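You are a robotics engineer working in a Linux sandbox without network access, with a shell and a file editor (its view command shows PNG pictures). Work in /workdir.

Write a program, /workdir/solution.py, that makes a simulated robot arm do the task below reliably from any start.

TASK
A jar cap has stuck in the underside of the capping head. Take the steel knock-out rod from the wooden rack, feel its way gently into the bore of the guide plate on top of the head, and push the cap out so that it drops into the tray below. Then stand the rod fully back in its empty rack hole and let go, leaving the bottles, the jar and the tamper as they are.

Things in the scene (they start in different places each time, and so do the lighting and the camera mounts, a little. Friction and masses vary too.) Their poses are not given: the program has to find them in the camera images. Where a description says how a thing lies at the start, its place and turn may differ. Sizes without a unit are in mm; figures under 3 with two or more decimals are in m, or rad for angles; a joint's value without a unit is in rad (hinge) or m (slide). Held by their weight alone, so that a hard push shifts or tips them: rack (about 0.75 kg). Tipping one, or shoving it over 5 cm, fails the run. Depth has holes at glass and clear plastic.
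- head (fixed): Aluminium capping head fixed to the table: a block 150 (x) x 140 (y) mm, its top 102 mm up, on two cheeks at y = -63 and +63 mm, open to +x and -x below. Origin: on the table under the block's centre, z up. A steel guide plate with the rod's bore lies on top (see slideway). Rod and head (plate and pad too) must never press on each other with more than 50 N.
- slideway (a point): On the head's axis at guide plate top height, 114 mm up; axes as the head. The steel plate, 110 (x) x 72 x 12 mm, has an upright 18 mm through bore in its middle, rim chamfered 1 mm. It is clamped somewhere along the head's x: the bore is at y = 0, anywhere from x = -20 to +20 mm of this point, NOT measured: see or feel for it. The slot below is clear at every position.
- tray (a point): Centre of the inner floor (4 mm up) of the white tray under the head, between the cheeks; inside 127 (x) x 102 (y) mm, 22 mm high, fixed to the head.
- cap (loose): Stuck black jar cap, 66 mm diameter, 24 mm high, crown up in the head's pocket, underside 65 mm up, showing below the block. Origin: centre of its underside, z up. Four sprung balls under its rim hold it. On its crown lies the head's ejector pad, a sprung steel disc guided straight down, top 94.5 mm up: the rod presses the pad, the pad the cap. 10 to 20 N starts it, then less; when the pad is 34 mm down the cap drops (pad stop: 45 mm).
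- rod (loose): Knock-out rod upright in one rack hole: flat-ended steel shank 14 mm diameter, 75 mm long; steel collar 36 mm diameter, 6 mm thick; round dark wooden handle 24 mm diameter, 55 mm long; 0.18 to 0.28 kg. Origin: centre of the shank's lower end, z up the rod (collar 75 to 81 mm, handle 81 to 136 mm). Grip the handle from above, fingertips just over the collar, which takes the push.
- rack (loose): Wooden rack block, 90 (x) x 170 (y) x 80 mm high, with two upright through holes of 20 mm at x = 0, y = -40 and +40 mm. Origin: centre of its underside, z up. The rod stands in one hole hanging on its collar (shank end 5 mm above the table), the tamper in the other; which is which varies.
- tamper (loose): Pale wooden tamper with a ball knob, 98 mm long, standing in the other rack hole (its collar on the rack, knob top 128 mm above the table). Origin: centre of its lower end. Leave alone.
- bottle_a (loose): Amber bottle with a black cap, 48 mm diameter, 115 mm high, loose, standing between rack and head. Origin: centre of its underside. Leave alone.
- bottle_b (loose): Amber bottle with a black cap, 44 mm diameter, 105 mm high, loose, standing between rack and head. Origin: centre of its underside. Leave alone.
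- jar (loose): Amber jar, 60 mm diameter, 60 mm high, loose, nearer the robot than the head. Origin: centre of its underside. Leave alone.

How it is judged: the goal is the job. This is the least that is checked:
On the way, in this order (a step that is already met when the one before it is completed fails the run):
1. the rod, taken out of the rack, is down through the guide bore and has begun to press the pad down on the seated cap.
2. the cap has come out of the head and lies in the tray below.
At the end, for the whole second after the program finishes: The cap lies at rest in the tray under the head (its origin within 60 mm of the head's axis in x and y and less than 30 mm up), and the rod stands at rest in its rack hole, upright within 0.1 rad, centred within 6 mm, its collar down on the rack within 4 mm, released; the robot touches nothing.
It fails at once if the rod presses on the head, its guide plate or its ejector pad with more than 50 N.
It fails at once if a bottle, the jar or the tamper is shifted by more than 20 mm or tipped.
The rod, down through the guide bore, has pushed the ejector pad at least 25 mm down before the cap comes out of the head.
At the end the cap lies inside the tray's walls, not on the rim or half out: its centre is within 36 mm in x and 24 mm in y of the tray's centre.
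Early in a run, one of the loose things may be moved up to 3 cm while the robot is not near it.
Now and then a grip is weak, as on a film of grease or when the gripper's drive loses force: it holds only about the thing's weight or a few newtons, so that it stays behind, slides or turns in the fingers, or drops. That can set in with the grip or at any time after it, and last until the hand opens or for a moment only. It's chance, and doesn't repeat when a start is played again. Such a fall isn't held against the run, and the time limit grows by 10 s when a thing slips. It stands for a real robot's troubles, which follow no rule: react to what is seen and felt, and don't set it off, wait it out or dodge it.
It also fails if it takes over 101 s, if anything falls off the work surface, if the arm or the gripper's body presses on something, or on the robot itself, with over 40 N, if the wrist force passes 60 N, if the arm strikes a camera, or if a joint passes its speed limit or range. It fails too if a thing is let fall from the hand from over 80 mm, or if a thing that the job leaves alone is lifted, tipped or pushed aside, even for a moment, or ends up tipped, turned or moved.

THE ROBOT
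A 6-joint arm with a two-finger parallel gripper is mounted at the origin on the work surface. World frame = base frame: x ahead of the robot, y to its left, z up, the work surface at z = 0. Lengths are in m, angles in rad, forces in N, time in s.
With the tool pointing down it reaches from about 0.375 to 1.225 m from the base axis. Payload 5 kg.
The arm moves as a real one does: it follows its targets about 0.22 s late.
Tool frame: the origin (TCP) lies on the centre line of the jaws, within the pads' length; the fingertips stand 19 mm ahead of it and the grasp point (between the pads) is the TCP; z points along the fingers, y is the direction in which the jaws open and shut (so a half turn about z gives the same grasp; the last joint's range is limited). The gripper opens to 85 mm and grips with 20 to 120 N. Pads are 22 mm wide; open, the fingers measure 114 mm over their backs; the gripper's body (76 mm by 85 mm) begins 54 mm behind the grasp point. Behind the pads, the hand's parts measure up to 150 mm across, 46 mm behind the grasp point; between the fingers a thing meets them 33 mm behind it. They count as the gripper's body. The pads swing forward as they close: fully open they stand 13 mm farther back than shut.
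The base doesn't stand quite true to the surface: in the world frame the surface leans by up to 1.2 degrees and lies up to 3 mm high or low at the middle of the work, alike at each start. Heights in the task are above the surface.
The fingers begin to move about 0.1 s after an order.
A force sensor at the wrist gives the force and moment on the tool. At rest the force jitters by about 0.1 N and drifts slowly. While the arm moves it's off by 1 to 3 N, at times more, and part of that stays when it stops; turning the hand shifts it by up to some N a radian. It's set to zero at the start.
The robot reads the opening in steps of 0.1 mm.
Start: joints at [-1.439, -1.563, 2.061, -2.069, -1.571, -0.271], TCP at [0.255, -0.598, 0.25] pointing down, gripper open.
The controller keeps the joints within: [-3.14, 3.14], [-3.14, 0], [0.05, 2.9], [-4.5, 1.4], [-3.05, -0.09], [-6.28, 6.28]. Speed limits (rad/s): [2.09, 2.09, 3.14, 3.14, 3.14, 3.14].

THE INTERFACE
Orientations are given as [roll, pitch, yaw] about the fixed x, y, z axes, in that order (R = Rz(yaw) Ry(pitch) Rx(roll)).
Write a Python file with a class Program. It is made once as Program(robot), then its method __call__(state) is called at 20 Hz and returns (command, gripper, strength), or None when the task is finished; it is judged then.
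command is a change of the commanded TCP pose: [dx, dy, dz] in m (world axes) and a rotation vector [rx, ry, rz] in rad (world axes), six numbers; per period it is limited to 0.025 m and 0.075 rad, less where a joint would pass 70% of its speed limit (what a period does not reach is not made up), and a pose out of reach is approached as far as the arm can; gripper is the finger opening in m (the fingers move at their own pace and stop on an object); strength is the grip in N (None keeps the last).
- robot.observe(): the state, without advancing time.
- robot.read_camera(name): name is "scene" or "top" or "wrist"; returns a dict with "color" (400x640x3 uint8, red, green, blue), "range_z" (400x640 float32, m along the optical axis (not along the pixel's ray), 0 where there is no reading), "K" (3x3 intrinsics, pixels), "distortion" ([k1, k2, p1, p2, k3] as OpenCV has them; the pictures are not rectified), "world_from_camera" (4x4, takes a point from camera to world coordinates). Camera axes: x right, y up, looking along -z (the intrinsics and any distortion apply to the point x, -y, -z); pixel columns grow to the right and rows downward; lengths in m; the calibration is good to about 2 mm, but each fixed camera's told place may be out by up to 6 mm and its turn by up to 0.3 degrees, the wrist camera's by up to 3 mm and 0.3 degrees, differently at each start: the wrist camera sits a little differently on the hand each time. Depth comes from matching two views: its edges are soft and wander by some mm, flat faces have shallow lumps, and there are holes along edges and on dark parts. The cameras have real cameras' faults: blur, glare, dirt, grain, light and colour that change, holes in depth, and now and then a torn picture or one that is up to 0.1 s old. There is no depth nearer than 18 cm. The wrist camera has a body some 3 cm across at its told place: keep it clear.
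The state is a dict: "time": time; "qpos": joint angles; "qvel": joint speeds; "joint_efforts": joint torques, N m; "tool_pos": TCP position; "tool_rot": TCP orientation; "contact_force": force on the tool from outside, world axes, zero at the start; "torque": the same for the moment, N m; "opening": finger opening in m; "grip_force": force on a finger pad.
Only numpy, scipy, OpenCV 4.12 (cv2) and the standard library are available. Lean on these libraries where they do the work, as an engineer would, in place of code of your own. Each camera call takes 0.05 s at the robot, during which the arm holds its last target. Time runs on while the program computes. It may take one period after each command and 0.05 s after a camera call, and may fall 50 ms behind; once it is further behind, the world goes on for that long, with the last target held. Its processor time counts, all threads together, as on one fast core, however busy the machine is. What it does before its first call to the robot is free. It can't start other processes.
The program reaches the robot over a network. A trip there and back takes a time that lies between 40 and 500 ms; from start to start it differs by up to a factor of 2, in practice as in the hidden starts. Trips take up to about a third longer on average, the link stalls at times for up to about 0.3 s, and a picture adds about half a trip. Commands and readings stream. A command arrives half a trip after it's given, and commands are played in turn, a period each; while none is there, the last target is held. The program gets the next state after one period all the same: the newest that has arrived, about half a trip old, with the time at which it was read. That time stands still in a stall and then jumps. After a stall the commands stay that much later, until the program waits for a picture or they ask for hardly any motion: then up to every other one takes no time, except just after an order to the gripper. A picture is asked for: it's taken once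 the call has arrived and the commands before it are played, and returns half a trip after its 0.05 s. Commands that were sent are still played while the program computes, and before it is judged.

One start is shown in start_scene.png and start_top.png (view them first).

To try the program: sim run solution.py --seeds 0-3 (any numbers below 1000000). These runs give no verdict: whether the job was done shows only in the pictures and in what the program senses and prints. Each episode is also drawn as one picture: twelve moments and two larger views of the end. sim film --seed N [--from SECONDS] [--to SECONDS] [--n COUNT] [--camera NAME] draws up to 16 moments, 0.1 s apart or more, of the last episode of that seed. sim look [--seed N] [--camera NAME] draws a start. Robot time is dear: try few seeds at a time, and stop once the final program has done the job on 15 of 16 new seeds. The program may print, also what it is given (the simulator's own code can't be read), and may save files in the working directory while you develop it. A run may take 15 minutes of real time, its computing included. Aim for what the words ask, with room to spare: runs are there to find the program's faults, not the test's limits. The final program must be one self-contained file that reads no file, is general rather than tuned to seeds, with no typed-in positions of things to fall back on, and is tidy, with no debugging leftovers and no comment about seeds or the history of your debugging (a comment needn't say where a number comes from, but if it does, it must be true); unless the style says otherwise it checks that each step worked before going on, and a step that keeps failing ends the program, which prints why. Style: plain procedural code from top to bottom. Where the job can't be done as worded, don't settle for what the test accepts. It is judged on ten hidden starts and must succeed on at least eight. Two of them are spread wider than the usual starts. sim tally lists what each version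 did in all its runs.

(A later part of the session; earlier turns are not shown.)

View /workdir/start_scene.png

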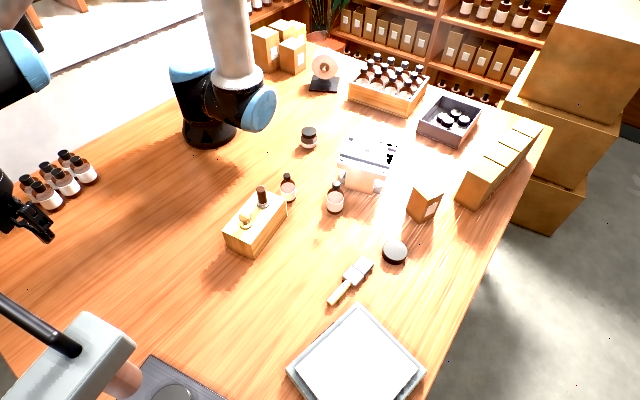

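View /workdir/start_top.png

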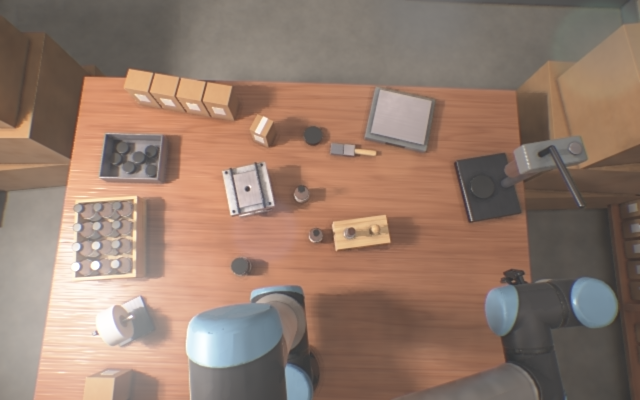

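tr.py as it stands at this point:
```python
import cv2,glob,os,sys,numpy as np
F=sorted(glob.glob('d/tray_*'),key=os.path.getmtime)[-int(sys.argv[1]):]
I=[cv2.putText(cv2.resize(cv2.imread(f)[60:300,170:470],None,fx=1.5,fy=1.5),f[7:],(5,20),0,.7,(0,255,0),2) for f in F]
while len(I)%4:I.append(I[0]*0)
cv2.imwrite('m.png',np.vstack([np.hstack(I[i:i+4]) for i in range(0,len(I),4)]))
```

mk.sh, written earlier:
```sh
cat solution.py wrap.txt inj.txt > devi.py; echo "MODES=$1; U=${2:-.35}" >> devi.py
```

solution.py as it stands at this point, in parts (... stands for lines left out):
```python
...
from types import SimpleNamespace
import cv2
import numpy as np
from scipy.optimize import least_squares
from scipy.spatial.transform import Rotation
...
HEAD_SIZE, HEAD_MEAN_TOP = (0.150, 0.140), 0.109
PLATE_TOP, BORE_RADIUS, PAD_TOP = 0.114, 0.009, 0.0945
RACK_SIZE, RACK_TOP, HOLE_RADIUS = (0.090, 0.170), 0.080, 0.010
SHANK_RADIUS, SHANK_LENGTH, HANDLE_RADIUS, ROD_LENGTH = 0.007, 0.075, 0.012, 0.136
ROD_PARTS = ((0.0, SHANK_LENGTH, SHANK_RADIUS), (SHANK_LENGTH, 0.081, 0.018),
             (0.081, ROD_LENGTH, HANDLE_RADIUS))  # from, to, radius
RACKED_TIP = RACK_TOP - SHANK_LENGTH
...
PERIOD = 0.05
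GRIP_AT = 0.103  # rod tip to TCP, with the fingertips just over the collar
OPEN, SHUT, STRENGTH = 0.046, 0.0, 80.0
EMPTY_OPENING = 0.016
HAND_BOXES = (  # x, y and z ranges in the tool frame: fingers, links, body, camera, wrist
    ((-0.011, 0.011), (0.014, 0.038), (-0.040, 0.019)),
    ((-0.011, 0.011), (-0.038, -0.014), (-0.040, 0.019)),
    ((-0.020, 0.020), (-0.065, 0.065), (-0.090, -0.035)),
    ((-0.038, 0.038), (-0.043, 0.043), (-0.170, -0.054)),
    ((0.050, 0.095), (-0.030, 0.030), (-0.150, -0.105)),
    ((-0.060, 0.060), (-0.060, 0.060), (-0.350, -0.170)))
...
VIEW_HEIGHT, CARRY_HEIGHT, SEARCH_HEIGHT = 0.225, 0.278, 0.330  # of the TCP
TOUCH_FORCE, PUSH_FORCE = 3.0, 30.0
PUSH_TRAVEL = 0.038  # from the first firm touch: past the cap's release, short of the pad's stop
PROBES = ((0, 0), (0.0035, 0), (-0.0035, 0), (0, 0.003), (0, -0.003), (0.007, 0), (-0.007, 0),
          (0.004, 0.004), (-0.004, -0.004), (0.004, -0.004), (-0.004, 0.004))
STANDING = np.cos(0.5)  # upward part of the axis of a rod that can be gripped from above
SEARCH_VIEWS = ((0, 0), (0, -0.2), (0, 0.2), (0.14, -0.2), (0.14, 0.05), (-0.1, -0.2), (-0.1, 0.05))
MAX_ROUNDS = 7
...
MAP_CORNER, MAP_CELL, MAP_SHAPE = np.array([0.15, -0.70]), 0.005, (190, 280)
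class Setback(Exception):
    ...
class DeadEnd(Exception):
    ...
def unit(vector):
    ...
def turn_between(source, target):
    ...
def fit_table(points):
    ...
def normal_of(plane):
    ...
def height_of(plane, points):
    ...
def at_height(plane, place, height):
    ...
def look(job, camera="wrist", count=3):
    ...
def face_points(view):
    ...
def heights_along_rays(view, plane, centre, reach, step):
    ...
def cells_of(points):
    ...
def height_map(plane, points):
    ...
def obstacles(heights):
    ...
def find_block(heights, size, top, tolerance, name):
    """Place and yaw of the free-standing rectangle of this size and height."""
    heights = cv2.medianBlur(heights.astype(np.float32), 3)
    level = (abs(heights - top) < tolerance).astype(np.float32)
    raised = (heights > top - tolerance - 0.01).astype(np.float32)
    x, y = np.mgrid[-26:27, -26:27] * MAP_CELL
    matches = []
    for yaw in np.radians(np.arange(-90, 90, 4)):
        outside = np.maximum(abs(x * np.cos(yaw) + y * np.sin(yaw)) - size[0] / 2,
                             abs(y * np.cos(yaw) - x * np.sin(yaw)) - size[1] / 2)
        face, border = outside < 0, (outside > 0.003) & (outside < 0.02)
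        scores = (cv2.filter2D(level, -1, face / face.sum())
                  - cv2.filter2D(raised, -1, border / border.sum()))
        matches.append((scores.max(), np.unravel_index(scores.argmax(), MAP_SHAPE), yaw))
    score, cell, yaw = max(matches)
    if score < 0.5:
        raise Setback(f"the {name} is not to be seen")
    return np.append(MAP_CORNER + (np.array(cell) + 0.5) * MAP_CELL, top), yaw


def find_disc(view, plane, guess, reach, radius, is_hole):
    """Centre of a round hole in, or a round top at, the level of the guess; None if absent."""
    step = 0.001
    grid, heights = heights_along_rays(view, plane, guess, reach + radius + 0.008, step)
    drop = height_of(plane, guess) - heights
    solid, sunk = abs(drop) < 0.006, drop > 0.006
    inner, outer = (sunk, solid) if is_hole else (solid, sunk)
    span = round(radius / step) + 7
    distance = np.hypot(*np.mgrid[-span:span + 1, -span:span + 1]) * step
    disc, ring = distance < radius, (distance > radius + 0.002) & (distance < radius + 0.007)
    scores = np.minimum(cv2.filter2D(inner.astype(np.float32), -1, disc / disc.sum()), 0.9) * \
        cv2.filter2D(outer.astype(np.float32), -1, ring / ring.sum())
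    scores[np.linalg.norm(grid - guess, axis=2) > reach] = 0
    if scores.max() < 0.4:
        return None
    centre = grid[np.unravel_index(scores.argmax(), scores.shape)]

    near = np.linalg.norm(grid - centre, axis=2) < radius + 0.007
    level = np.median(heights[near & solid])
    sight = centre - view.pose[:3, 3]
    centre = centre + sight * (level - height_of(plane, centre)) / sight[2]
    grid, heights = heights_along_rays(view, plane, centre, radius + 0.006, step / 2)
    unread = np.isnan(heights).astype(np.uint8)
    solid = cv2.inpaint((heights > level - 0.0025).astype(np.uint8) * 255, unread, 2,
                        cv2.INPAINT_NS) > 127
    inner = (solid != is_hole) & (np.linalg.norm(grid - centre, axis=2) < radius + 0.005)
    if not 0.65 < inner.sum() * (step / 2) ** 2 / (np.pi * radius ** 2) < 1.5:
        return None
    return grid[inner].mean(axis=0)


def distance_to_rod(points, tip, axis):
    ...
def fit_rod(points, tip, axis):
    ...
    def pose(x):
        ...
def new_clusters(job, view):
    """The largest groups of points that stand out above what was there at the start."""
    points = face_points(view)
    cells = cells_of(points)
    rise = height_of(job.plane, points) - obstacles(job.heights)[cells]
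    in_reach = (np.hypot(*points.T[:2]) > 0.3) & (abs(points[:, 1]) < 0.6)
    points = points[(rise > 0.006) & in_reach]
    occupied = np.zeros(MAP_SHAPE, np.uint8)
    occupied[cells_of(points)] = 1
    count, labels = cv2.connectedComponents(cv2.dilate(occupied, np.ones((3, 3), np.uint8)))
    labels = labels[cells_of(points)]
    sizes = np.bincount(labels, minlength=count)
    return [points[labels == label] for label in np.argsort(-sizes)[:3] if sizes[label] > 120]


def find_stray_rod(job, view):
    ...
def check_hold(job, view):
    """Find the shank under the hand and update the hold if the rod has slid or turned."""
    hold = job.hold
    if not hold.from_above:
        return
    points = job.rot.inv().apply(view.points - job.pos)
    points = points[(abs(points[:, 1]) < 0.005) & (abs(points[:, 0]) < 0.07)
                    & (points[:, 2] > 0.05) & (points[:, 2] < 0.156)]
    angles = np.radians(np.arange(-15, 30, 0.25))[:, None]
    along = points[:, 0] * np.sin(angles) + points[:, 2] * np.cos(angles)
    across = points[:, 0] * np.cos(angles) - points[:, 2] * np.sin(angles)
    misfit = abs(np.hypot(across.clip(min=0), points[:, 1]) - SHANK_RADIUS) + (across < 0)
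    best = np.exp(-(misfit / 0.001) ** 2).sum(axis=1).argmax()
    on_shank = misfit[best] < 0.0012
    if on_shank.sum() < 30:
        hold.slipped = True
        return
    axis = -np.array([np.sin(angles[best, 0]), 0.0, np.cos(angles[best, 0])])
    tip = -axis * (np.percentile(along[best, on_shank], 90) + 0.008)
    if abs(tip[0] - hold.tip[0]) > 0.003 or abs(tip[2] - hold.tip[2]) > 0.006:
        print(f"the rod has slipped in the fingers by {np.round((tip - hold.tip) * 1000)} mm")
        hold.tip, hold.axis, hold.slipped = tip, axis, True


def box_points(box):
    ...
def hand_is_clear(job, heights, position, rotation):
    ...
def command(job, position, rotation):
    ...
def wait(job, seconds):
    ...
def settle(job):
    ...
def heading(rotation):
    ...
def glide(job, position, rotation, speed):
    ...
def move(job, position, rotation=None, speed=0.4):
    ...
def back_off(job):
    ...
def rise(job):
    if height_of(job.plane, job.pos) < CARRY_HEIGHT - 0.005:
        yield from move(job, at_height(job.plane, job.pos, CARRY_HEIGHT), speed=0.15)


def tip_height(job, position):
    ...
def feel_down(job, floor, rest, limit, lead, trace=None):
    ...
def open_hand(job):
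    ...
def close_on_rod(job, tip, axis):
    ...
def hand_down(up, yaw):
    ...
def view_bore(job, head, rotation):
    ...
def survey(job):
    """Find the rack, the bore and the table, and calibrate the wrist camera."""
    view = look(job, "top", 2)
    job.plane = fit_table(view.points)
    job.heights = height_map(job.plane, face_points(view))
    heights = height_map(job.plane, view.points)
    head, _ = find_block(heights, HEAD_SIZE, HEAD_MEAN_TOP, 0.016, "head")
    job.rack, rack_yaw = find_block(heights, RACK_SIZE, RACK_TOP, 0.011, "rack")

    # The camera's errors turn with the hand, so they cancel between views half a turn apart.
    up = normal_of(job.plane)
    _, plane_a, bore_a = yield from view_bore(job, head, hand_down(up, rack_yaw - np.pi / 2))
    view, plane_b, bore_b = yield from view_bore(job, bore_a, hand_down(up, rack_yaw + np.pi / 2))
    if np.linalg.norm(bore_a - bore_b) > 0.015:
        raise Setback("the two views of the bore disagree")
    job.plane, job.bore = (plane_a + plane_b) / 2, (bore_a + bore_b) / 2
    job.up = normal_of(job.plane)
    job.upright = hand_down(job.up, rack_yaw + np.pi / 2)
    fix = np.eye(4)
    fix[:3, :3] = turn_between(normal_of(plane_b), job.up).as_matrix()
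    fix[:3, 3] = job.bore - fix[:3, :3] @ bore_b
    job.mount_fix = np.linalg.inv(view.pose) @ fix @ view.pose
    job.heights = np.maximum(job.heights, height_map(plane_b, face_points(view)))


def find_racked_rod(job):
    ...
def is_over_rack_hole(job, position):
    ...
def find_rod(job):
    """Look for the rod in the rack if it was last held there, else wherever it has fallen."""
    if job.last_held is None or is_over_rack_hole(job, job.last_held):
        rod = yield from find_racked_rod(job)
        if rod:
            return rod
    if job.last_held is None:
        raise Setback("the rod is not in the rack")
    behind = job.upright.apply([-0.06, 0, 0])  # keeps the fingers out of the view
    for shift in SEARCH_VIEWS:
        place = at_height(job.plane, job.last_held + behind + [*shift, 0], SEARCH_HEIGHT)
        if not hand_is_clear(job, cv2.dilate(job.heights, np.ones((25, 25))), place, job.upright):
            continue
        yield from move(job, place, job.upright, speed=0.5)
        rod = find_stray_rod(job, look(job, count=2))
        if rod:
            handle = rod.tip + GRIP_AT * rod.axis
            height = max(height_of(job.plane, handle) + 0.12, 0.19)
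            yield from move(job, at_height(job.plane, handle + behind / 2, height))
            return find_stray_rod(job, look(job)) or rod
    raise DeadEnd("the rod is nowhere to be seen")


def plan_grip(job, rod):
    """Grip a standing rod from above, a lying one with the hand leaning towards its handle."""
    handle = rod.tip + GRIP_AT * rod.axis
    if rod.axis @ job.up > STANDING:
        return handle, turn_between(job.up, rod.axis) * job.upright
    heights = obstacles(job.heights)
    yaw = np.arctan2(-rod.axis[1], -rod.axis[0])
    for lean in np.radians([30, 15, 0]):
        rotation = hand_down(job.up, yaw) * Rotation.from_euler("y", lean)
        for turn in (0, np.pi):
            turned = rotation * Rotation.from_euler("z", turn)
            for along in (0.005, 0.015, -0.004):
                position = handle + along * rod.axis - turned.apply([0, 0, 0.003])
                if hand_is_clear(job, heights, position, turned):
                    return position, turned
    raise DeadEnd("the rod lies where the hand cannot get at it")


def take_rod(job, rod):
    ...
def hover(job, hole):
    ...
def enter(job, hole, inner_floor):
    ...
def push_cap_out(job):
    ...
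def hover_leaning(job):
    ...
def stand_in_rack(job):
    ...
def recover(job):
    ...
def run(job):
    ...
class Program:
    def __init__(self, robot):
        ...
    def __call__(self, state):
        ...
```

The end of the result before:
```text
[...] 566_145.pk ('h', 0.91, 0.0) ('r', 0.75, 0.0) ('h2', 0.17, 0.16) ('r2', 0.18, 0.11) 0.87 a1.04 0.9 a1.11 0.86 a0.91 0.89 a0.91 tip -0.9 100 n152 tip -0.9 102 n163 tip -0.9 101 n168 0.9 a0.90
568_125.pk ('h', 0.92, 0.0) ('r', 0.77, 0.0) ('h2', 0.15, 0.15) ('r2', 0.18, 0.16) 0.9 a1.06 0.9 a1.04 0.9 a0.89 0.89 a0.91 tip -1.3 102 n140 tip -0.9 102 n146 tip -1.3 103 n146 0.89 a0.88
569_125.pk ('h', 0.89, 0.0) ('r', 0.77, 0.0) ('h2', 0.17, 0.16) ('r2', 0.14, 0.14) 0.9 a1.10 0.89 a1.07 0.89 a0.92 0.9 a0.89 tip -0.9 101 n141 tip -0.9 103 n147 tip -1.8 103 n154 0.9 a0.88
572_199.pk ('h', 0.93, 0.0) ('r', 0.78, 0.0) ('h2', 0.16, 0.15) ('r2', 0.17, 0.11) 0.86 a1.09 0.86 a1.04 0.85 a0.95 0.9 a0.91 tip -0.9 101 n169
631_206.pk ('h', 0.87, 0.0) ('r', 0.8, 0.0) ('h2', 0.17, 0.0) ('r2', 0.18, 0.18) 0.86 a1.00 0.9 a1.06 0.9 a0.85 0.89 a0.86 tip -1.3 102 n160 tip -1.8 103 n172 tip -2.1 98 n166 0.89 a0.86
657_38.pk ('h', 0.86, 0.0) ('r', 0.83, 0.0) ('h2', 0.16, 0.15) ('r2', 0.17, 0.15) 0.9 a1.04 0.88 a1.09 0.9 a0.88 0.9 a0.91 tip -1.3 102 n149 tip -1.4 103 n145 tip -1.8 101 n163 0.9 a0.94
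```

```bash
cd /workdir; python3 - <<'E'
s=open('solution.py').read()
def rep(a,b):
    global s
    assert s.count(a)==1,a
    s=s.replace(a,b)
rep("    misfit = abs(np.hypot(across.clip(min=0), points[:, 1]) - SHANK_RADIUS) + (across < 0)\n","    radius = SHANK_RADIUS - 0.001  # the shank reads a little thinner than it is\n    misfit = abs(np.hypot(across, points[:, 1]) - radius) + (across < 0)\n")
rep("if not 0.65 < inner","if not 0.55 < inner")
rep("if score < 0.5:","if score < 0.4:")
open('solution.py','w').write(s)
i=open('inj.txt').read()
i=i.replace("            if mode=='head'","            if mode=='weak': go=job.phase=='enter' and st['tool_pos'][2]<.212 and u>.9\n            if mode=='head'")
i=i.replace("        if n<{'slide':1,","""        if mode=='weak':
            if c[1]>.03: s.inj=-1e4
            return (c[0],.0239,c[2]) if s.inj>0 else c
        if mode=='slide': return (c[0],.0247,c[2]) if n<2 else c
        if n<{'slide':1,""")
open('inj.txt','w').write(i)
E
sh mk.sh "{717:'slide',670:'open',624:'dropback',694:'weak'}" .4; echo "OFF=[-.14,-.16,0]" >> devi.py; sim run devi.py --seeds 3,5,6,9 | grep -v -e printed
```

```text
seed 3: ran (46.87 s, 0.74 s of it while the program computed)
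  peaks (forces smoothed over 0.04 s; joint_speed as a share of its limit): {'wrist_N': 10.51, 'joint_speed': 0.46}
      [survey 0.0-8.5] 
      [find_rod 8.5-12.7] (array([ 0.5486, -0.3249,  0.0037]), array([-0.002, -0.009,  1.   ]), True)
      [take_rod 12.7-18.2] 
      [hover 18.2-21.3] 
      [enter 21.3-27.9] 0.0932
    push: 13.2 N to start, 4.3 N on the way, 1.7 N left
      [push_cap_out 18.2-36.5] 
    INJ dropback 38.225 [ 0.55284263 -0.17974286  0.27742354]
    setback at 39.1 s: the rod has left the fingers
    giving up: the rod is nowhere to be seen
    END 41.3 fix [ 0.4 -0.4 -0. ]
    id 558_65
    id 558_65
seed 5: ran (63.28 s, 0.67 s of it while the program computed)
  peaks (forces smoothed over 0.04 s; joint_speed as a share of its limit): {'wrist_N': 13.94, 'joint_speed': 0.48}
      [survey 0.0-8.7] 
      [find_rod 8.7-12.6] (array([ 0.4684, -0.0892,  0.0029]), array([-0.002, -0.009,  1.   ]), True)
      [take_rod 12.6-18.2] 
      [hover 18.2-20.4] 
    INJ weak 24.7167 [0.56865076 0.12432965 0.21171268]
      [enter 20.4-27.2] 0.0929
    taking a fresh grip while the rod stands on the pad
    push: 14.9 N to start, 5.6 N on the way, 2.2 N left
      [push_cap_out 18.2-37.5] 
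      [hover 37.5-39.3] 
      [enter 39.3-45.0] None
      [stand_in_rack 37.5-54.0] 
      [find_rod 54.0-54.0] (array([ 0.4689, -0.0894,  0.003 ]), array([-0.002, -0.009,  1.   ]), True)
    done: the cap is out and the rod stands in the rack
    END 54.0 fix [ 0.2 -2.3 -0.7]
    id 568_125
    id 568_125
seed 6: stopped at 101.01 s: out of time (101.01 s, 1.07 s of it while the program computed)
  peaks (forces smoothed over 0.04 s; joint_speed as a share of its limit): {'wrist_N': 10.51, 'joint_speed': 0.54}
      [survey 0.0-8.7] 
      [find_rod 8.7-12.9] (array([ 0.6385, -0.1459,  0.0069]), array([-0.001, -0.009,  1.   ]), True)
      [take_rod 12.9-18.6] 
    INJ slide 20.35 [0.57066897 0.0478678  0.28193542]
    setback at 20.9 s: the rod has left the fingers
      [find_rod 21.5-26.7] (array([0.3971, 0.3362, 0.0129]), array([0.981, 0.131, 0.145]), False)
      [take_rod 26.7-37.0] 
      [hover_leaning 37.0-44.9] 
    the rod touched the rim -2.8 mm from the top
      [enter 44.9-56.3] None
      [stand_in_rack 37.0-65.7] 
      [find_rod 65.7-68.0] (array([ 0.6387, -0.1467,  0.0069]), array([-0.001, -0.009,  1.   ]), True)
      [take_rod 68.0-73.6] 
      [hover 73.6-76.3] 
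      [enter 76.3-82.8] 0.0922
    push: 13.6 N to start, 4.3 N on the way, 1.5 N left
      [push_cap_out 73.6-90.8] 
      [hover 90.8-93.4] 
      [enter 93.4-99.2] None
    id 519_193
seed 9: ran (26.72 s, 0.63 s of it while the program computed)
  peaks (forces smoothed over 0.04 s; joint_speed as a share of its limit): {'wrist_N': 5.0, 'joint_speed': 0.51}
      [survey 0.0-8.3] 
      [find_rod 8.3-12.2] (array([ 0.5954, -0.2269,  0.0047]), array([-0.001, -0.009,  1.   ]), True)
      [take_rod 12.2-17.8] 
    INJ open 19.6667 [ 0.45532233 -0.38839432  0.20849004]
    setback at 20.4 s: the rod has left the fingers
    giving up: the rod is nowhere to be seen
    END 22.2 fix [-0.7 -0.1 -0.3]
    id 523_147
    id 523_147
seed 3 drawn, picture: /workdir/pics/film_37_3.png
seed 5 drawn, picture: /workdir/pics/film_37_5.png
seed 6 drawn, picture: /workdir/pics/film_37_6.png
seed 9 drawn, picture: /workdir/pics/film_37_9.png
4 run
```

```bash
cd /workdir; python3 - <<'E'
s=open('solution.py').read()
def rep(a,b):
    global s
    assert s.count(a)==1,a
    s=s.replace(a,b)
rep('''    job.heights = height_map(job.plane, face_points(view))
''','''    points = face_points(view)
    on_arm = (points[:, 2] > 0.2) & (points @ unit(np.cross([0, 0, 1], job.pos)) < 0.13)
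    job.heights = height_map(job.plane, points[~on_arm])
''')
rep("cv2.dilate(job.heights, np.ones((25, 25)))","obstacles(job.heights)")
rep("CARRY_HEIGHT), speed=0.15)","CARRY_HEIGHT), speed=0.18)")
open('solution.py','w').write(s)
E
sed -i "s/return (c\[0\],.0247,c\[2\]) if n<2/return (c[0],.0243,c[2]) if n<2/" inj.txt
sh mk.sh "{717:'slide',670:'open2',624:'dropback',694:'weak'}" .4; echo "OFF=[-.14,-.16,0]" >> devi.py; sim run devi.py --seeds 3,6,9 | grep -v -e printed
```

```text
seed 3: ran (89.88 s, 0.94 s of it while the program computed)
  peaks (forces smoothed over 0.04 s; joint_speed as a share of its limit): {'wrist_N': 20.27, 'joint_speed': 0.46}
      [survey 0.0-8.5] 
      [find_rod 8.5-12.7] (array([ 0.5486, -0.3251,  0.0037]), array([-0.002, -0.009,  1.   ]), True)
      [take_rod 12.7-18.2] 
      [hover 18.2-21.2] 
      [enter 21.2-27.9] 0.0932
    push: 13.1 N to start, 4.3 N on the way, 1.7 N left
      [push_cap_out 18.2-36.3] 
    INJ dropback 37.9417 [ 0.55306129 -0.17049805  0.27749619]
    setback at 38.8 s: the rod has left the fingers
      [find_rod 39.4-42.6] (array([ 0.5467, -0.578 ,  0.0031]), array([0.013, 0.988, 0.154]), False)
      [take_rod 42.6-53.8] 
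      [hover_leaning 53.8-57.2] 
      [enter 57.2-64.7] None
      [stand_in_rack 53.8-75.3] 
      [find_rod 75.3-80.6] (array([ 0.5501, -0.3233,  0.0037]), array([-0.002, -0.009,  1.   ]), True)
    done: the cap is out and the rod stands in the rack
    END 80.6 fix [ 0.3 -0.5 -0.1]
    id 558_65
    id 558_65
seed 6: ran (38.18 s, 1.32 s of it while the program computed)
  peaks (forces smoothed over 0.04 s; joint_speed as a share of its limit): {'wrist_N': 4.54, 'joint_speed': 0.54}
      [survey 0.0-8.7] 
      [find_rod 8.7-12.9] (array([ 0.6382, -0.1458,  0.007 ]), array([-0.001, -0.009,  1.   ]), True)
      [take_rod 12.9-18.4] 
    INJ slide 20.1 [0.57598381 0.03259197 0.28182577]
    setback at 20.6 s: the rod has left the fingers
      [find_rod 21.3-29.3] (array([0.4332, 0.2215, 0.0122]), array([-0.974, -0.178,  0.138]), False)
    giving up: the rod lies where the hand cannot get at it
    END 29.3 fix [-0.6 -0.7 -0.1]
    id 519_193
    id 519_193
seed 9: ran (81.98 s, 1.27 s of it while the program computed)
  peaks (forces smoothed over 0.04 s; joint_speed as a share of its limit): {'wrist_N': 11.74, 'joint_speed': 0.51}
      [survey 0.0-8.4] 
      [find_rod 8.4-12.3] (array([ 0.5955, -0.2268,  0.0047]), array([-0.001, -0.009,  1.   ]), True)
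      [take_rod 12.3-17.5] 
      [hover 17.5-20.4] 
      [enter 20.4-27.2] 0.0922
    push: 12.9 N to start, 4.3 N on the way, 1.3 N left
      [push_cap_out 17.5-35.4] 
    INJ open2 38.1083 [ 0.4552174  -0.38814467  0.20840284]
    setback at 38.8 s: the rod has left the fingers
      [find_rod 40.4-43.8] (array([ 0.4398, -0.383 ,  0.0053]), array([-0.949,  0.281,  0.145]), False)
      [take_rod 43.8-53.7] 
      [hover_leaning 53.7-56.6] 
      [enter 56.6-63.8] None
      [stand_in_rack 53.7-73.5] 
      [find_rod 73.5-77.1] (array([ 0.5938, -0.2258,  0.0048]), array([-0.001, -0.009,  1.   ]), True)
    done: the cap is out and the rod stands in the rack
    END 77.1 fix [-0.7  0.1 -0.2]
    id 523_147
    id 523_147
seed 3 drawn, picture: /workdir/pics/film_40_3.png
seed 6 drawn, picture: /workdir/pics/film_40_6.png
seed 9 drawn, picture: /workdir/pics/film_40_9.png
3 run
```

```bash
cd /workdir; cat solution.py wrap.txt > devi.py; cat >> devi.py <<'E'
_pg=plan_grip;_ch=check_hold
def plan_grip(job,rod):
    if not hasattr(job,'once'): job.once=1;rod.tip=rod.tip+.018*job.up;job.skip=job.bore[1]>.1
    return _pg(job,rod)
def check_hold(job,v):
    if job.skip: job.skip=False;return
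    _ch(job,v)
E
sim run devi.py --seeds 4,5 | grep -v -e printed; python3 tr.py 4
```

```bash
cd /workdir; awk 'length>100{print FILENAME": "FNR}' solution.py; sed -n '255,700p' solution.py
```

```text
seed 4: ran (72.62 s, 0.59 s of it while the program computed)
  peaks (forces smoothed over 0.04 s; joint_speed as a share of its limit): {'wrist_N': 12.25, 'joint_speed': 0.45}
      [survey 0.0-8.8] 
      [find_rod 8.8-13.4] (array([ 0.5546, -0.2807,  0.0006]), array([-0.002, -0.009,  1.   ]), True)
    setback at 16.7 s: the grip is weak
      [find_rod 18.9-20.0] (array([ 0.555 , -0.2807,  0.0007]), array([-0.002, -0.009,  1.   ]), True)
      [take_rod 20.0-25.7] 
      [hover 25.7-28.5] 
      [enter 28.5-35.9] 0.0929
    push: 12.5 N to start, 4.1 N on the way, 1.4 N left
      [push_cap_out 25.7-45.1] 
      [hover 45.1-47.4] 
      [enter 47.4-53.5] None
      [stand_in_rack 45.1-63.6] 
      [find_rod 63.6-63.7] (array([ 0.555 , -0.2811,  0.0006]), array([-0.002, -0.009,  1.   ]), True)
    done: the cap is out and the rod stands in the rack
    END 63.7 fix [ 0.2 -1.2 -0.3]
    id 657_38
    id 657_38
seed 5: ran (65.26 s, 0.62 s of it while the program computed)
  peaks (forces smoothed over 0.04 s; joint_speed as a share of its limit): {'wrist_N': 15.98, 'joint_speed': 0.48}
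      [survey 0.0-8.6] 
      [find_rod 8.6-12.4] (array([ 0.4686, -0.0892,  0.0029]), array([-0.002, -0.009,  1.   ]), True)
      [take_rod 12.4-17.5] 
    the rod has slipped in the fingers by [ 0.  0. 21.] mm
      [hover 17.5-20.2] 
      [enter 20.2-28.7] 0.0897
    taking a fresh grip while the rod stands on the pad
    push: 14.6 N to start, 5.5 N on the way, 1.9 N left
      [push_cap_out 17.5-39.5] 
      [hover 39.5-41.3] 
      [enter 41.3-47.1] None
      [stand_in_rack 39.5-56.2] 
      [find_rod 56.2-56.3] (array([ 0.4691, -0.0894,  0.0029]), array([-0.002, -0.009,  1.   ]), True)
    done: the cap is out and the rod stands in the rack
    END 56.3 fix [ 0.2 -2.3 -0.7]
    id 569_125
    id 569_125
seed 4 drawn, picture: /workdir/pics/film_42_4.png
seed 5 drawn, picture: /workdir/pics/film_42_5.png
2 run
```

```text
solution.py: 265
solution.py: 295
solution.py: 360
solution.py: 507
        long_axis = np.linalg.svd(points - centre, full_matrices=False)[2][0]
        guesses = [(centre - along * axis - 0.007 * job.up, axis)
                   for axis in (long_axis, -long_axis) for along in (0.065, 0.08, 0.095)]
        guesses.append((top.mean(axis=0) - ROD_LENGTH * job.up, job.up))
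        for guess in guesses:
            tip, axis, along = fit_rod(points, *guess)
            length_seen = 0.01 * np.sum(np.histogram(along, np.arange(0, 0.145, 0.01))[0] >= 3)
            lowest = height_of(job.plane, np.array([tip, tip + ROD_LENGTH * axis])).min()
            standing = axis @ job.up > STANDING and height_of(job.plane, tip) > 0.04
            if len(along) / len(points) > best and lowest > 0 and (standing or length_seen > 0.085):
                best, rod = len(along) / len(points), SimpleNamespace(tip=tip, axis=axis, racked=False)
    return rod


def check_hold(job, view):
    """Find the shank under the hand and update the hold if the rod has slid or turned."""
    hold = job.hold
    if not hold.from_above:
        return
    points = job.rot.inv().apply(view.points - job.pos)
    points = points[(abs(points[:, 1]) < 0.005) & (abs(points[:, 0]) < 0.07)
                    & (points[:, 2] > 0.05) & (points[:, 2] < 0.156)]
    angles = np.radians(np.arange(-15, 30, 0.25))[:, None]
    along = points[:, 0] * np.sin(angles) + points[:, 2] * np.cos(angles)
    across = points[:, 0] * np.cos(angles) - points[:, 2] * np.sin(angles)
    radius = SHANK_RADIUS - 0.001  # the shank reads a little thinner than it is
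    misfit = abs(np.hypot(across, points[:, 1]) - radius) + (across < 0)
    best = np.exp(-(misfit / 0.001) ** 2).sum(axis=1).argmax()
    on_shank = misfit[best] < 0.0012
    if on_shank.sum() < 30:
        hold.slipped = True
        return
    axis = -np.array([np.sin(angles[best, 0]), 0.0, np.cos(angles[best, 0])])
    tip = -axis * (np.percentile(along[best, on_shank], 90) + 0.008)
    if abs(tip[0] - hold.tip[0]) > 0.003 or abs(tip[2] - hold.tip[2]) > 0.006:
        print(f"the rod has slipped in the fingers by {np.round((tip - hold.tip) * 1000)} mm")
        hold.tip, hold.axis, hold.slipped = tip, axis, True


def box_points(box):
    nodes = np.meshgrid(*[np.linspace(low, high, 2 + int((high - low) / 0.012)) for low, high in box])
    return np.reshape(nodes, (3, -1)).T


def hand_is_clear(job, heights, position, rotation):
    """Whether the hand, the wrist joints and the forearm's end have room in this pose."""
    fingers = rotation.apply([0, 0, 1])
    wrist = position - 0.3 * fingers
    left = unit(np.cross([0, 0, 1], wrist))
    if np.linalg.norm(wrist[:2]) < 0.33 or abs(fingers @ left) > 0.85:
        return False
    inner_wrist = wrist - 0.12 * unit(np.cross(fingers, left))
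    joint = box_points(((-0.12, 0.12), (-0.12, 0.12), (-0.08, -0.08)))
    points = np.vstack([position + rotation.apply(box_points(box)) for box in HAND_BOXES]
                       + [inner_wrist + joint, inner_wrist - 0.15 * left + joint])
    return np.all(height_of(job.plane, points) >= heights[cells_of(points)])


# ---------------------------------------------------------------- moving

def command(job, position, rotation):
    """Send one period's target."""
    change = np.r_[position - job.pos, (rotation * job.rot.inv()).as_rotvec()]
    job.pos, job.rot = position, rotation
    yield change, job.opening, STRENGTH
    if job.hold and job.state["opening"] < EMPTY_OPENING:
        job.hold = None
        raise Setback("the rod has left the fingers")
    if job.hold and job.state["grip_force"] < STRENGTH / 2:
        job.hold.slipped = True
    elif job.hold:
        job.last_held = np.array(job.state["tool_pos"])


def wait(job, seconds):
    """Hold still; returns the mean force."""
    forces = []
    for _ in range(round(seconds / PERIOD)):
        yield from command(job, job.pos, job.rot)
        forces.append(job.state["contact_force"])
    return np.mean(forces, axis=0)


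def settle(job):
    """Wait for the arm to arrive. If it stops short, take its pose as the target and say so."""
    start = job.state["time"]
    while True:
        yield from command(job, job.pos, job.rot)
        rotation = Rotation.from_euler("xyz", job.state["tool_rot"])
        error = max(np.linalg.norm(job.state["tool_pos"] - job.pos),
                    0.2 * (rotation * job.rot.inv()).magnitude())
        if error < 0.0006:
            return True
        if job.state["time"] - start > 1.8:
            if error > 0.003:
                job.pos, job.rot = np.array(job.state["tool_pos"]), rotation
            return error <= 0.003


def heading(rotation):
    jaws = rotation.apply([0, 1, 0])
    return np.arctan2(jaws[1], jaws[0])


def glide(job, position, rotation, speed):
    """Send a smooth move that keeps off the base; stops and backs off if the hand meets something."""
    start, first = job.pos, job.rot
    spin = (heading(rotation) - heading(first) + np.pi) % (2 * np.pi) - np.pi
    if abs(job.state["qpos"][5] - spin) > 4.8:
        spin -= np.sign(spin) * 2 * np.pi
    tilt = (Rotation.from_euler("z", -spin) * rotation * first.inv()).as_rotvec()
    distance, angle = np.linalg.norm(position - start), abs(spin) + 1.6 * np.linalg.norm(tilt)
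    duration = max(np.pi / 2 * max(distance / speed, angle / 1.45), 2.0 * np.sqrt(distance))
    least_radius = min(0.42, np.linalg.norm(start[:2]), np.linalg.norm(position[:2]))
    rest = np.array(job.state["contact_force"])
    for share in np.sin(np.linspace(0, np.pi / 2, 2 + int(duration / PERIOD))[1:]) ** 2:
        point = start + share * (position - start)
        point[:2] *= max(1.0, least_radius / np.linalg.norm(point[:2]))
        yield from command(job, point, Rotation.from_euler("z", share * spin)
                           * Rotation.from_rotvec(share * tilt) * first)
        if np.linalg.norm(job.state["contact_force"] - rest) > 20 + 8 * angle:
            yield from back_off(job)
            raise Setback("the hand met something")


def move(job, position, rotation=None, speed=0.4):
    rotation = job.rot if rotation is None else rotation
    for _ in range(2):
        yield from glide(job, position, rotation, speed)
        if (yield from settle(job)):
            return
    raise Setback("the arm does not reach its target")


def back_off(job):
    """Take the target back to where the arm was last seen."""
    target = np.array(job.state["tool_pos"])
    while np.linalg.norm(target - job.pos) > 1e-6:
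        step = target - job.pos
        yield from command(job, job.pos + step * min(1, 0.005 / np.linalg.norm(step)), job.rot)


def rise(job):
    if height_of(job.plane, job.pos) < CARRY_HEIGHT - 0.005:
        yield from move(job, at_height(job.plane, job.pos, CARRY_HEIGHT), speed=0.18)


def tip_height(job, position):
    return height_of(job.plane, position + job.rot.apply(job.hold.tip))


def feel_down(job, floor, rest, limit, lead, trace=None):
    """Lower the rod's tip to a height. Returns None, or the height and force of what stopped it.

    The target stays within a short lead of the measured position, which bounds the force however
    late the readings are, and gives way to forces from the side.
    """
    for _ in range(round(20 / PERIOD)):
        force = job.state["contact_force"] - rest
        push = force @ job.up
        side = force - push * job.up
        seen, sent = tip_height(job, job.state["tool_pos"]), tip_height(job, job.pos)
        if trace is not None:
            trace.append((seen, push))
        if push > limit:
            yield from back_off(job)
            return SimpleNamespace(height=seen, push=push, side=side)
        sag = max(push, 0) / 20000
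        if seen < floor + 0.0005 + 2 * sag:
            return None
        step = np.clip(min(sent - floor, sent - seen + lead + sag), 0, lead / 7)
        excess = max(np.linalg.norm(side) - 1.5 - 0.25 * abs(push), 0)
        give = unit(side) * min(excess, 10) * 0.0002 * PERIOD if excess else 0
        yield from command(job, job.pos - step * job.up + give, job.rot)
    raise Setback("the rod does not go down")


def open_hand(job):
    job.hold, job.opening = None, OPEN
    for _ in range(60):
        if job.state["opening"] > OPEN - 0.004:
            return
        yield from wait(job, PERIOD)
    raise Setback("the hand does not open")


def close_on_rod(job, tip, axis):
    job.opening = SHUT
    for _ in range(60):
        if job.state["opening"] < 2 * HANDLE_RADIUS + 0.002:
            break
        yield from wait(job, PERIOD)
    yield from wait(job, 0.3)
    if not EMPTY_OPENING < job.state["opening"] < 2 * HANDLE_RADIUS + 0.003:
        raise Setback("the fingers did not close on the handle")
    if job.state["grip_force"] < STRENGTH / 2:
        raise Setback("the grip is weak")
    tip, axis = job.rot.inv().apply([tip - job.pos, axis]) * [1, 0, 1]
    job.hold = SimpleNamespace(tip=tip, axis=unit(axis), slipped=False, from_above=axis[2] < -0.99)


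# ---------------------------------------------------------------- the steps of the job

def hand_down(up, yaw):
    return turn_between([0, 0, 1], up) * Rotation.from_euler("xyz", [np.pi, 0, yaw])


def view_bore(job, head, rotation):
    """One wrist camera's measurement of the bore and the table."""
    for shift in (0.0, 0.015, -0.015):
        yield from move(job, at_height(job.plane, head + shift * np.array([1, 1, 0]), VIEW_HEIGHT),
                        rotation, speed=0.5)
        view = look(job)
        plane = fit_table(view.points)
        bore = find_disc(view, plane, at_height(plane, head, PLATE_TOP), 0.042, BORE_RADIUS, True)
        if bore is not None:
            return view, plane, bore
    raise Setback("the bore is not to be seen")


def survey(job):
    """Find the rack, the bore and the table, and calibrate the wrist camera."""
    view = look(job, "top", 2)
    job.plane = fit_table(view.points)
    points = face_points(view)
    on_arm = (points[:, 2] > 0.2) & (points @ unit(np.cross([0, 0, 1], job.pos)) < 0.13)
    job.heights = height_map(job.plane, points[~on_arm])
    heights = height_map(job.plane, view.points)
    head, _ = find_block(heights, HEAD_SIZE, HEAD_MEAN_TOP, 0.016, "head")
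    job.rack, rack_yaw = find_block(heights, RACK_SIZE, RACK_TOP, 0.011, "rack")

    # The camera's errors turn with the hand, so they cancel between views half a turn apart.
    up = normal_of(job.plane)
    _, plane_a, bore_a = yield from view_bore(job, head, hand_down(up, rack_yaw - np.pi / 2))
    view, plane_b, bore_b = yield from view_bore(job, bore_a, hand_down(up, rack_yaw + np.pi / 2))
    if np.linalg.norm(bore_a - bore_b) > 0.015:
        raise Setback("the two views of the bore disagree")
    job.plane, job.bore = (plane_a + plane_b) / 2, (bore_a + bore_b) / 2
    job.up = normal_of(job.plane)
    job.upright = hand_down(job.up, rack_yaw + np.pi / 2)
    fix = np.eye(4)
    fix[:3, :3] = turn_between(normal_of(plane_b), job.up).as_matrix()
    fix[:3, 3] = job.bore - fix[:3, :3] @ bore_b
    job.mount_fix = np.linalg.inv(view.pose) @ fix @ view.pose
    job.heights = np.maximum(job.heights, height_map(plane_b, face_points(view)))


def find_racked_rod(job):
    """The rod standing on its collar in the rack, or None."""
    top = at_height(job.plane, job.rack if job.hole is None else job.hole, RACKED_TIP + ROD_LENGTH)
    for reach in (0.095, 0.02) if job.hole is None else (0.03,):
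        for shift in (0.0, 0.012):
            yield from move(job, at_height(job.plane, top + [shift, 0, 0], VIEW_HEIGHT), job.upright)
            view = look(job)
            seen = find_disc(view, job.plane, top, reach, HANDLE_RADIUS, False)
            if seen is not None:
                break
        else:
            return None
        top = seen
    if job.hole is None:
        job.heights = np.maximum(job.heights, height_map(job.plane, face_points(view)))
    job.hole = at_height(job.plane, top, RACK_TOP)
    return SimpleNamespace(tip=top - ROD_LENGTH * job.up, axis=job.up, racked=True)


def is_over_rack_hole(job, position):
    return np.linalg.norm((position - job.hole)[:2]) < 0.04


def find_rod(job):
    """Look for the rod in the rack if it was last held there, else wherever it has fallen."""
    if job.last_held is None or is_over_rack_hole(job, job.last_held):
        rod = yield from find_racked_rod(job)
        if rod:
            return rod
    if job.last_held is None:
        raise Setback("the rod is not in the rack")
    behind = job.upright.apply([-0.06, 0, 0])  # keeps the fingers out of the view
    for shift in SEARCH_VIEWS:
        place = at_height(job.plane, job.last_held + behind + [*shift, 0], SEARCH_HEIGHT)
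        if not hand_is_clear(job, obstacles(job.heights), place, job.upright):
            continue
        yield from move(job, place, job.upright, speed=0.5)
        rod = find_stray_rod(job, look(job, count=2))
        if rod:
            handle = rod.tip + GRIP_AT * rod.axis
            height = max(height_of(job.plane, handle) + 0.12, 0.19)
            yield from move(job, at_height(job.plane, handle + behind / 2, height))
            return find_stray_rod(job, look(job)) or rod
    raise DeadEnd("the rod is nowhere to be seen")


def plan_grip(job, rod):
    """Grip a standing rod from above, a lying one with the hand leaning towards its handle."""
    handle = rod.tip + GRIP_AT * rod.axis
    if rod.axis @ job.up > STANDING:
        return handle, turn_between(job.up, rod.axis) * job.upright
    heights = obstacles(job.heights)
    yaw = np.arctan2(-rod.axis[1], -rod.axis[0])
    for lean in np.radians([30, 15, 0]):
        rotation = hand_down(job.up, yaw) * Rotation.from_euler("y", lean)
        for turn in (0, np.pi):
            turned = rotation * Rotation.from_euler("z", turn)
            for along in (0.005, 0.015, -0.004):
                position = handle + along * rod.axis - turned.apply([0, 0, 0.003])
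                if hand_is_clear(job, heights, position, turned):
                    return position, turned
    raise DeadEnd("the rod lies where the hand cannot get at it")


def take_rod(job, rod):
    position, rotation = plan_grip(job, rod)
    approach = position - rotation.apply([0, 0, 0.07 if rod.racked else 0.11])
    if not rod.racked:
        yield from move(job, at_height(job.plane, approach, max(
            height_of(job.plane, approach), 0.2)), rotation)
    yield from glide(job, approach, rotation, 0.2)
    yield from move(job, position, rotation, speed=0.1)
    yield from close_on_rod(job, rod.tip, rod.axis)
    if job.hold.from_above and not rod.racked:
        yield from move(job, job.pos + 0.07 * rod.axis, speed=0.1)
    yield from rise(job)
    if job.hold.from_above:
        yield from move(job, job.pos, job.upright)
        check_hold(job, look(job, count=2))


def hover(job, hole):
    """Carry the rod over a hole, hanging upright, and see how it sits in the hand."""
    for _ in range(2):
        rotation = job.upright * turn_between(job.hold.axis, [0, 0, -1])
        position = at_height(job.plane, hole - rotation.apply(job.hold.tip), CARRY_HEIGHT)
        tip = job.hold.tip
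        yield from move(job, position, rotation, speed=0.3)
        view = look(job, count=2)
        check_hold(job, view)
        if job.hold.tip is tip:
            break
    return view


def enter(job, hole, inner_floor):
    """Feel the rod's tip into a hole and down to a height inside it.

    Returns the resting force, and the contact inside the hole if there was one.
    """
    top = height_of(job.plane, hole)
    margin = 0.003 if job.hold.from_above and not job.hold.slipped else 0.008
    axes = job.upright.as_matrix().T[:2]
    for probe in PROBES:
        place = hole + np.array(probe) @ axes
        for _ in range(3):
            yield from move(job, place + margin * job.up - job.rot.apply(job.hold.tip), speed=0.1)
            rest = yield from wait(job, 0.25)
            contact = yield from feel_down(job, top - margin, rest, TOUCH_FORCE, 0.0014)
            contact = contact or (yield from feel_down(job, inner_floor, rest, TOUCH_FORCE, 0.0025))
            if contact is None or contact.height < top - margin - 0.003:
                return rest, contact
            print(f"the rod touched the rim {(contact.height - top) * 1000:.1f} mm from the top")
            yield from glide(job, job.pos + (top + margin - contact.height) * job.up, job.rot, 0.05)
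            if np.linalg.norm(contact.side) < 0.5 * contact.push:
                break
            place = place + 0.0015 * unit(contact.side)
        if job.hold.from_above and probe == PROBES[0]:
            tip = job.hold.tip
            yield from rise(job)
            check_hold(job, look(job, count=2))
            if job.hold.tip is not tip:
                raise Setback("the rod slipped on its way into the hole")
    raise Setback("the rod does not find the hole")


def push_cap_out(job):
    yield from hover(job, job.bore)
    rest, contact = yield from enter(job, job.bore, PAD_TOP - 0.009)
    start = contact.height if contact else PAD_TOP
    if contact and (job.hold.slipped or start > PAD_TOP + 0.002):
        print("taking a fresh grip while the rod stands on the pad")
        tip = at_height(job.plane, job.pos + job.rot.apply(job.hold.tip), PAD_TOP - 0.0015)
        yield from open_hand(job)
        yield from move(job, tip + GRIP_AT * job.up, job.upright, speed=0.05)
        rest = (yield from wait(job, 0.25)) - 2.3 * job.up  # less a rod's weight
        yield from close_on_rod(job, tip, job.up)
        start = PAD_TOP - 0.002

    trace = []
    contact = yield from feel_down(job, start - PUSH_TRAVEL, rest, PUSH_FORCE, 0.0024, trace)
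    if contact:
        raise Setback("the rod jams in the head")
    left = ((yield from wait(job, 0.3)) - rest) @ job.up
    heights, pushes = np.array(trace).T
    sliding = np.median(pushes[(heights < start - 0.012) & (heights > start - 0.026)])
    print(f"push: {pushes.max():.1f} N to start, {sliding:.1f} N on the way, {left:.1f} N left")
    if left > sliding - 1.0:
        # The cap was not felt to let go, so make sure by going on to the pad's stop.
        floor = start - PUSH_TRAVEL - 0.02
        if not (yield from feel_down(job, floor, rest, max(left, sliding) + 5, 0.0012)):
            raise Setback("the cap was not felt to come out")
    job.cap_out = True
    if job.state["grip_force"] < STRENGTH / 2:
        job.hold = None
        raise Setback("the grip is too weak to lift the rod")
    yield from rise(job)


def hover_leaning(job):
    """Bring a rod that is gripped aslant upright over the rack, the hand on a free side."""
    heights = obstacles(job.heights)
    x, y = (MAP_CORNER + (np.dstack(np.indices(MAP_SHAPE)) + 0.5) * MAP_CELL - job.hole[:2]).T
    heights[np.hypot(x, y).T < 0.04] = RACK_TOP
    lean = turn_between(job.hold.axis, [0, 0, -1])
    rotations = [hand_down(job.up, yaw) * lean for yaw in np.radians(np.arange(0, 360, 15))]
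    for rotation in sorted(rotations, key=lambda option: (option * job.rot.inv()).magnitude()):
        seated = job.hole - SHANK_LENGTH * job.up - rotation.apply(job.hold.tip)
        if hand_is_clear(job, heights, seated, rotation):
            yield from move(job, at_height(job.plane, seated, CARRY_HEIGHT), rotation, speed=0.25)
            return
    raise DeadEnd("there is no room for the hand at the rack")


def stand_in_rack(job):
    if job.hold.from_above:
        view = yield from hover(job, job.hole)
        hole = find_disc(view, job.plane, job.hole, 0.012, HOLE_RADIUS, True)
        job.hole = job.hole if hole is None else hole
    else:
        yield from hover_leaning(job)
    rest, contact = yield from enter(job, job.hole, RACK_TOP - 0.012)
    for floor, lead in ((RACKED_TIP + 0.03, 0.008), (RACKED_TIP + 0.004, 0.003),
                        (RACKED_TIP - 0.012, 0.0014)):
        contact = contact or (yield from feel_down(job, floor, rest, TOUCH_FORCE + 0.5, lead))
    if contact is None or contact.height > RACKED_TIP + 0.05:
        raise Setback("the collar did not come down on the rack")
    yield from open_hand(job)
    yield from glide(job, job.pos - job.rot.apply([0, 0, 0.06]), job.rot, 0.15)
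    yield from move(job, at_height(job.plane, job.pos, VIEW_HEIGHT), speed=0.2)


def recover(job):
    """Get the hand clear after a setback, with the rod if it still holds it."""
    for _ in range(2):
        try:
            if job.hold is None:
                yield from open_hand(job)
            if job.bore is not None:
```

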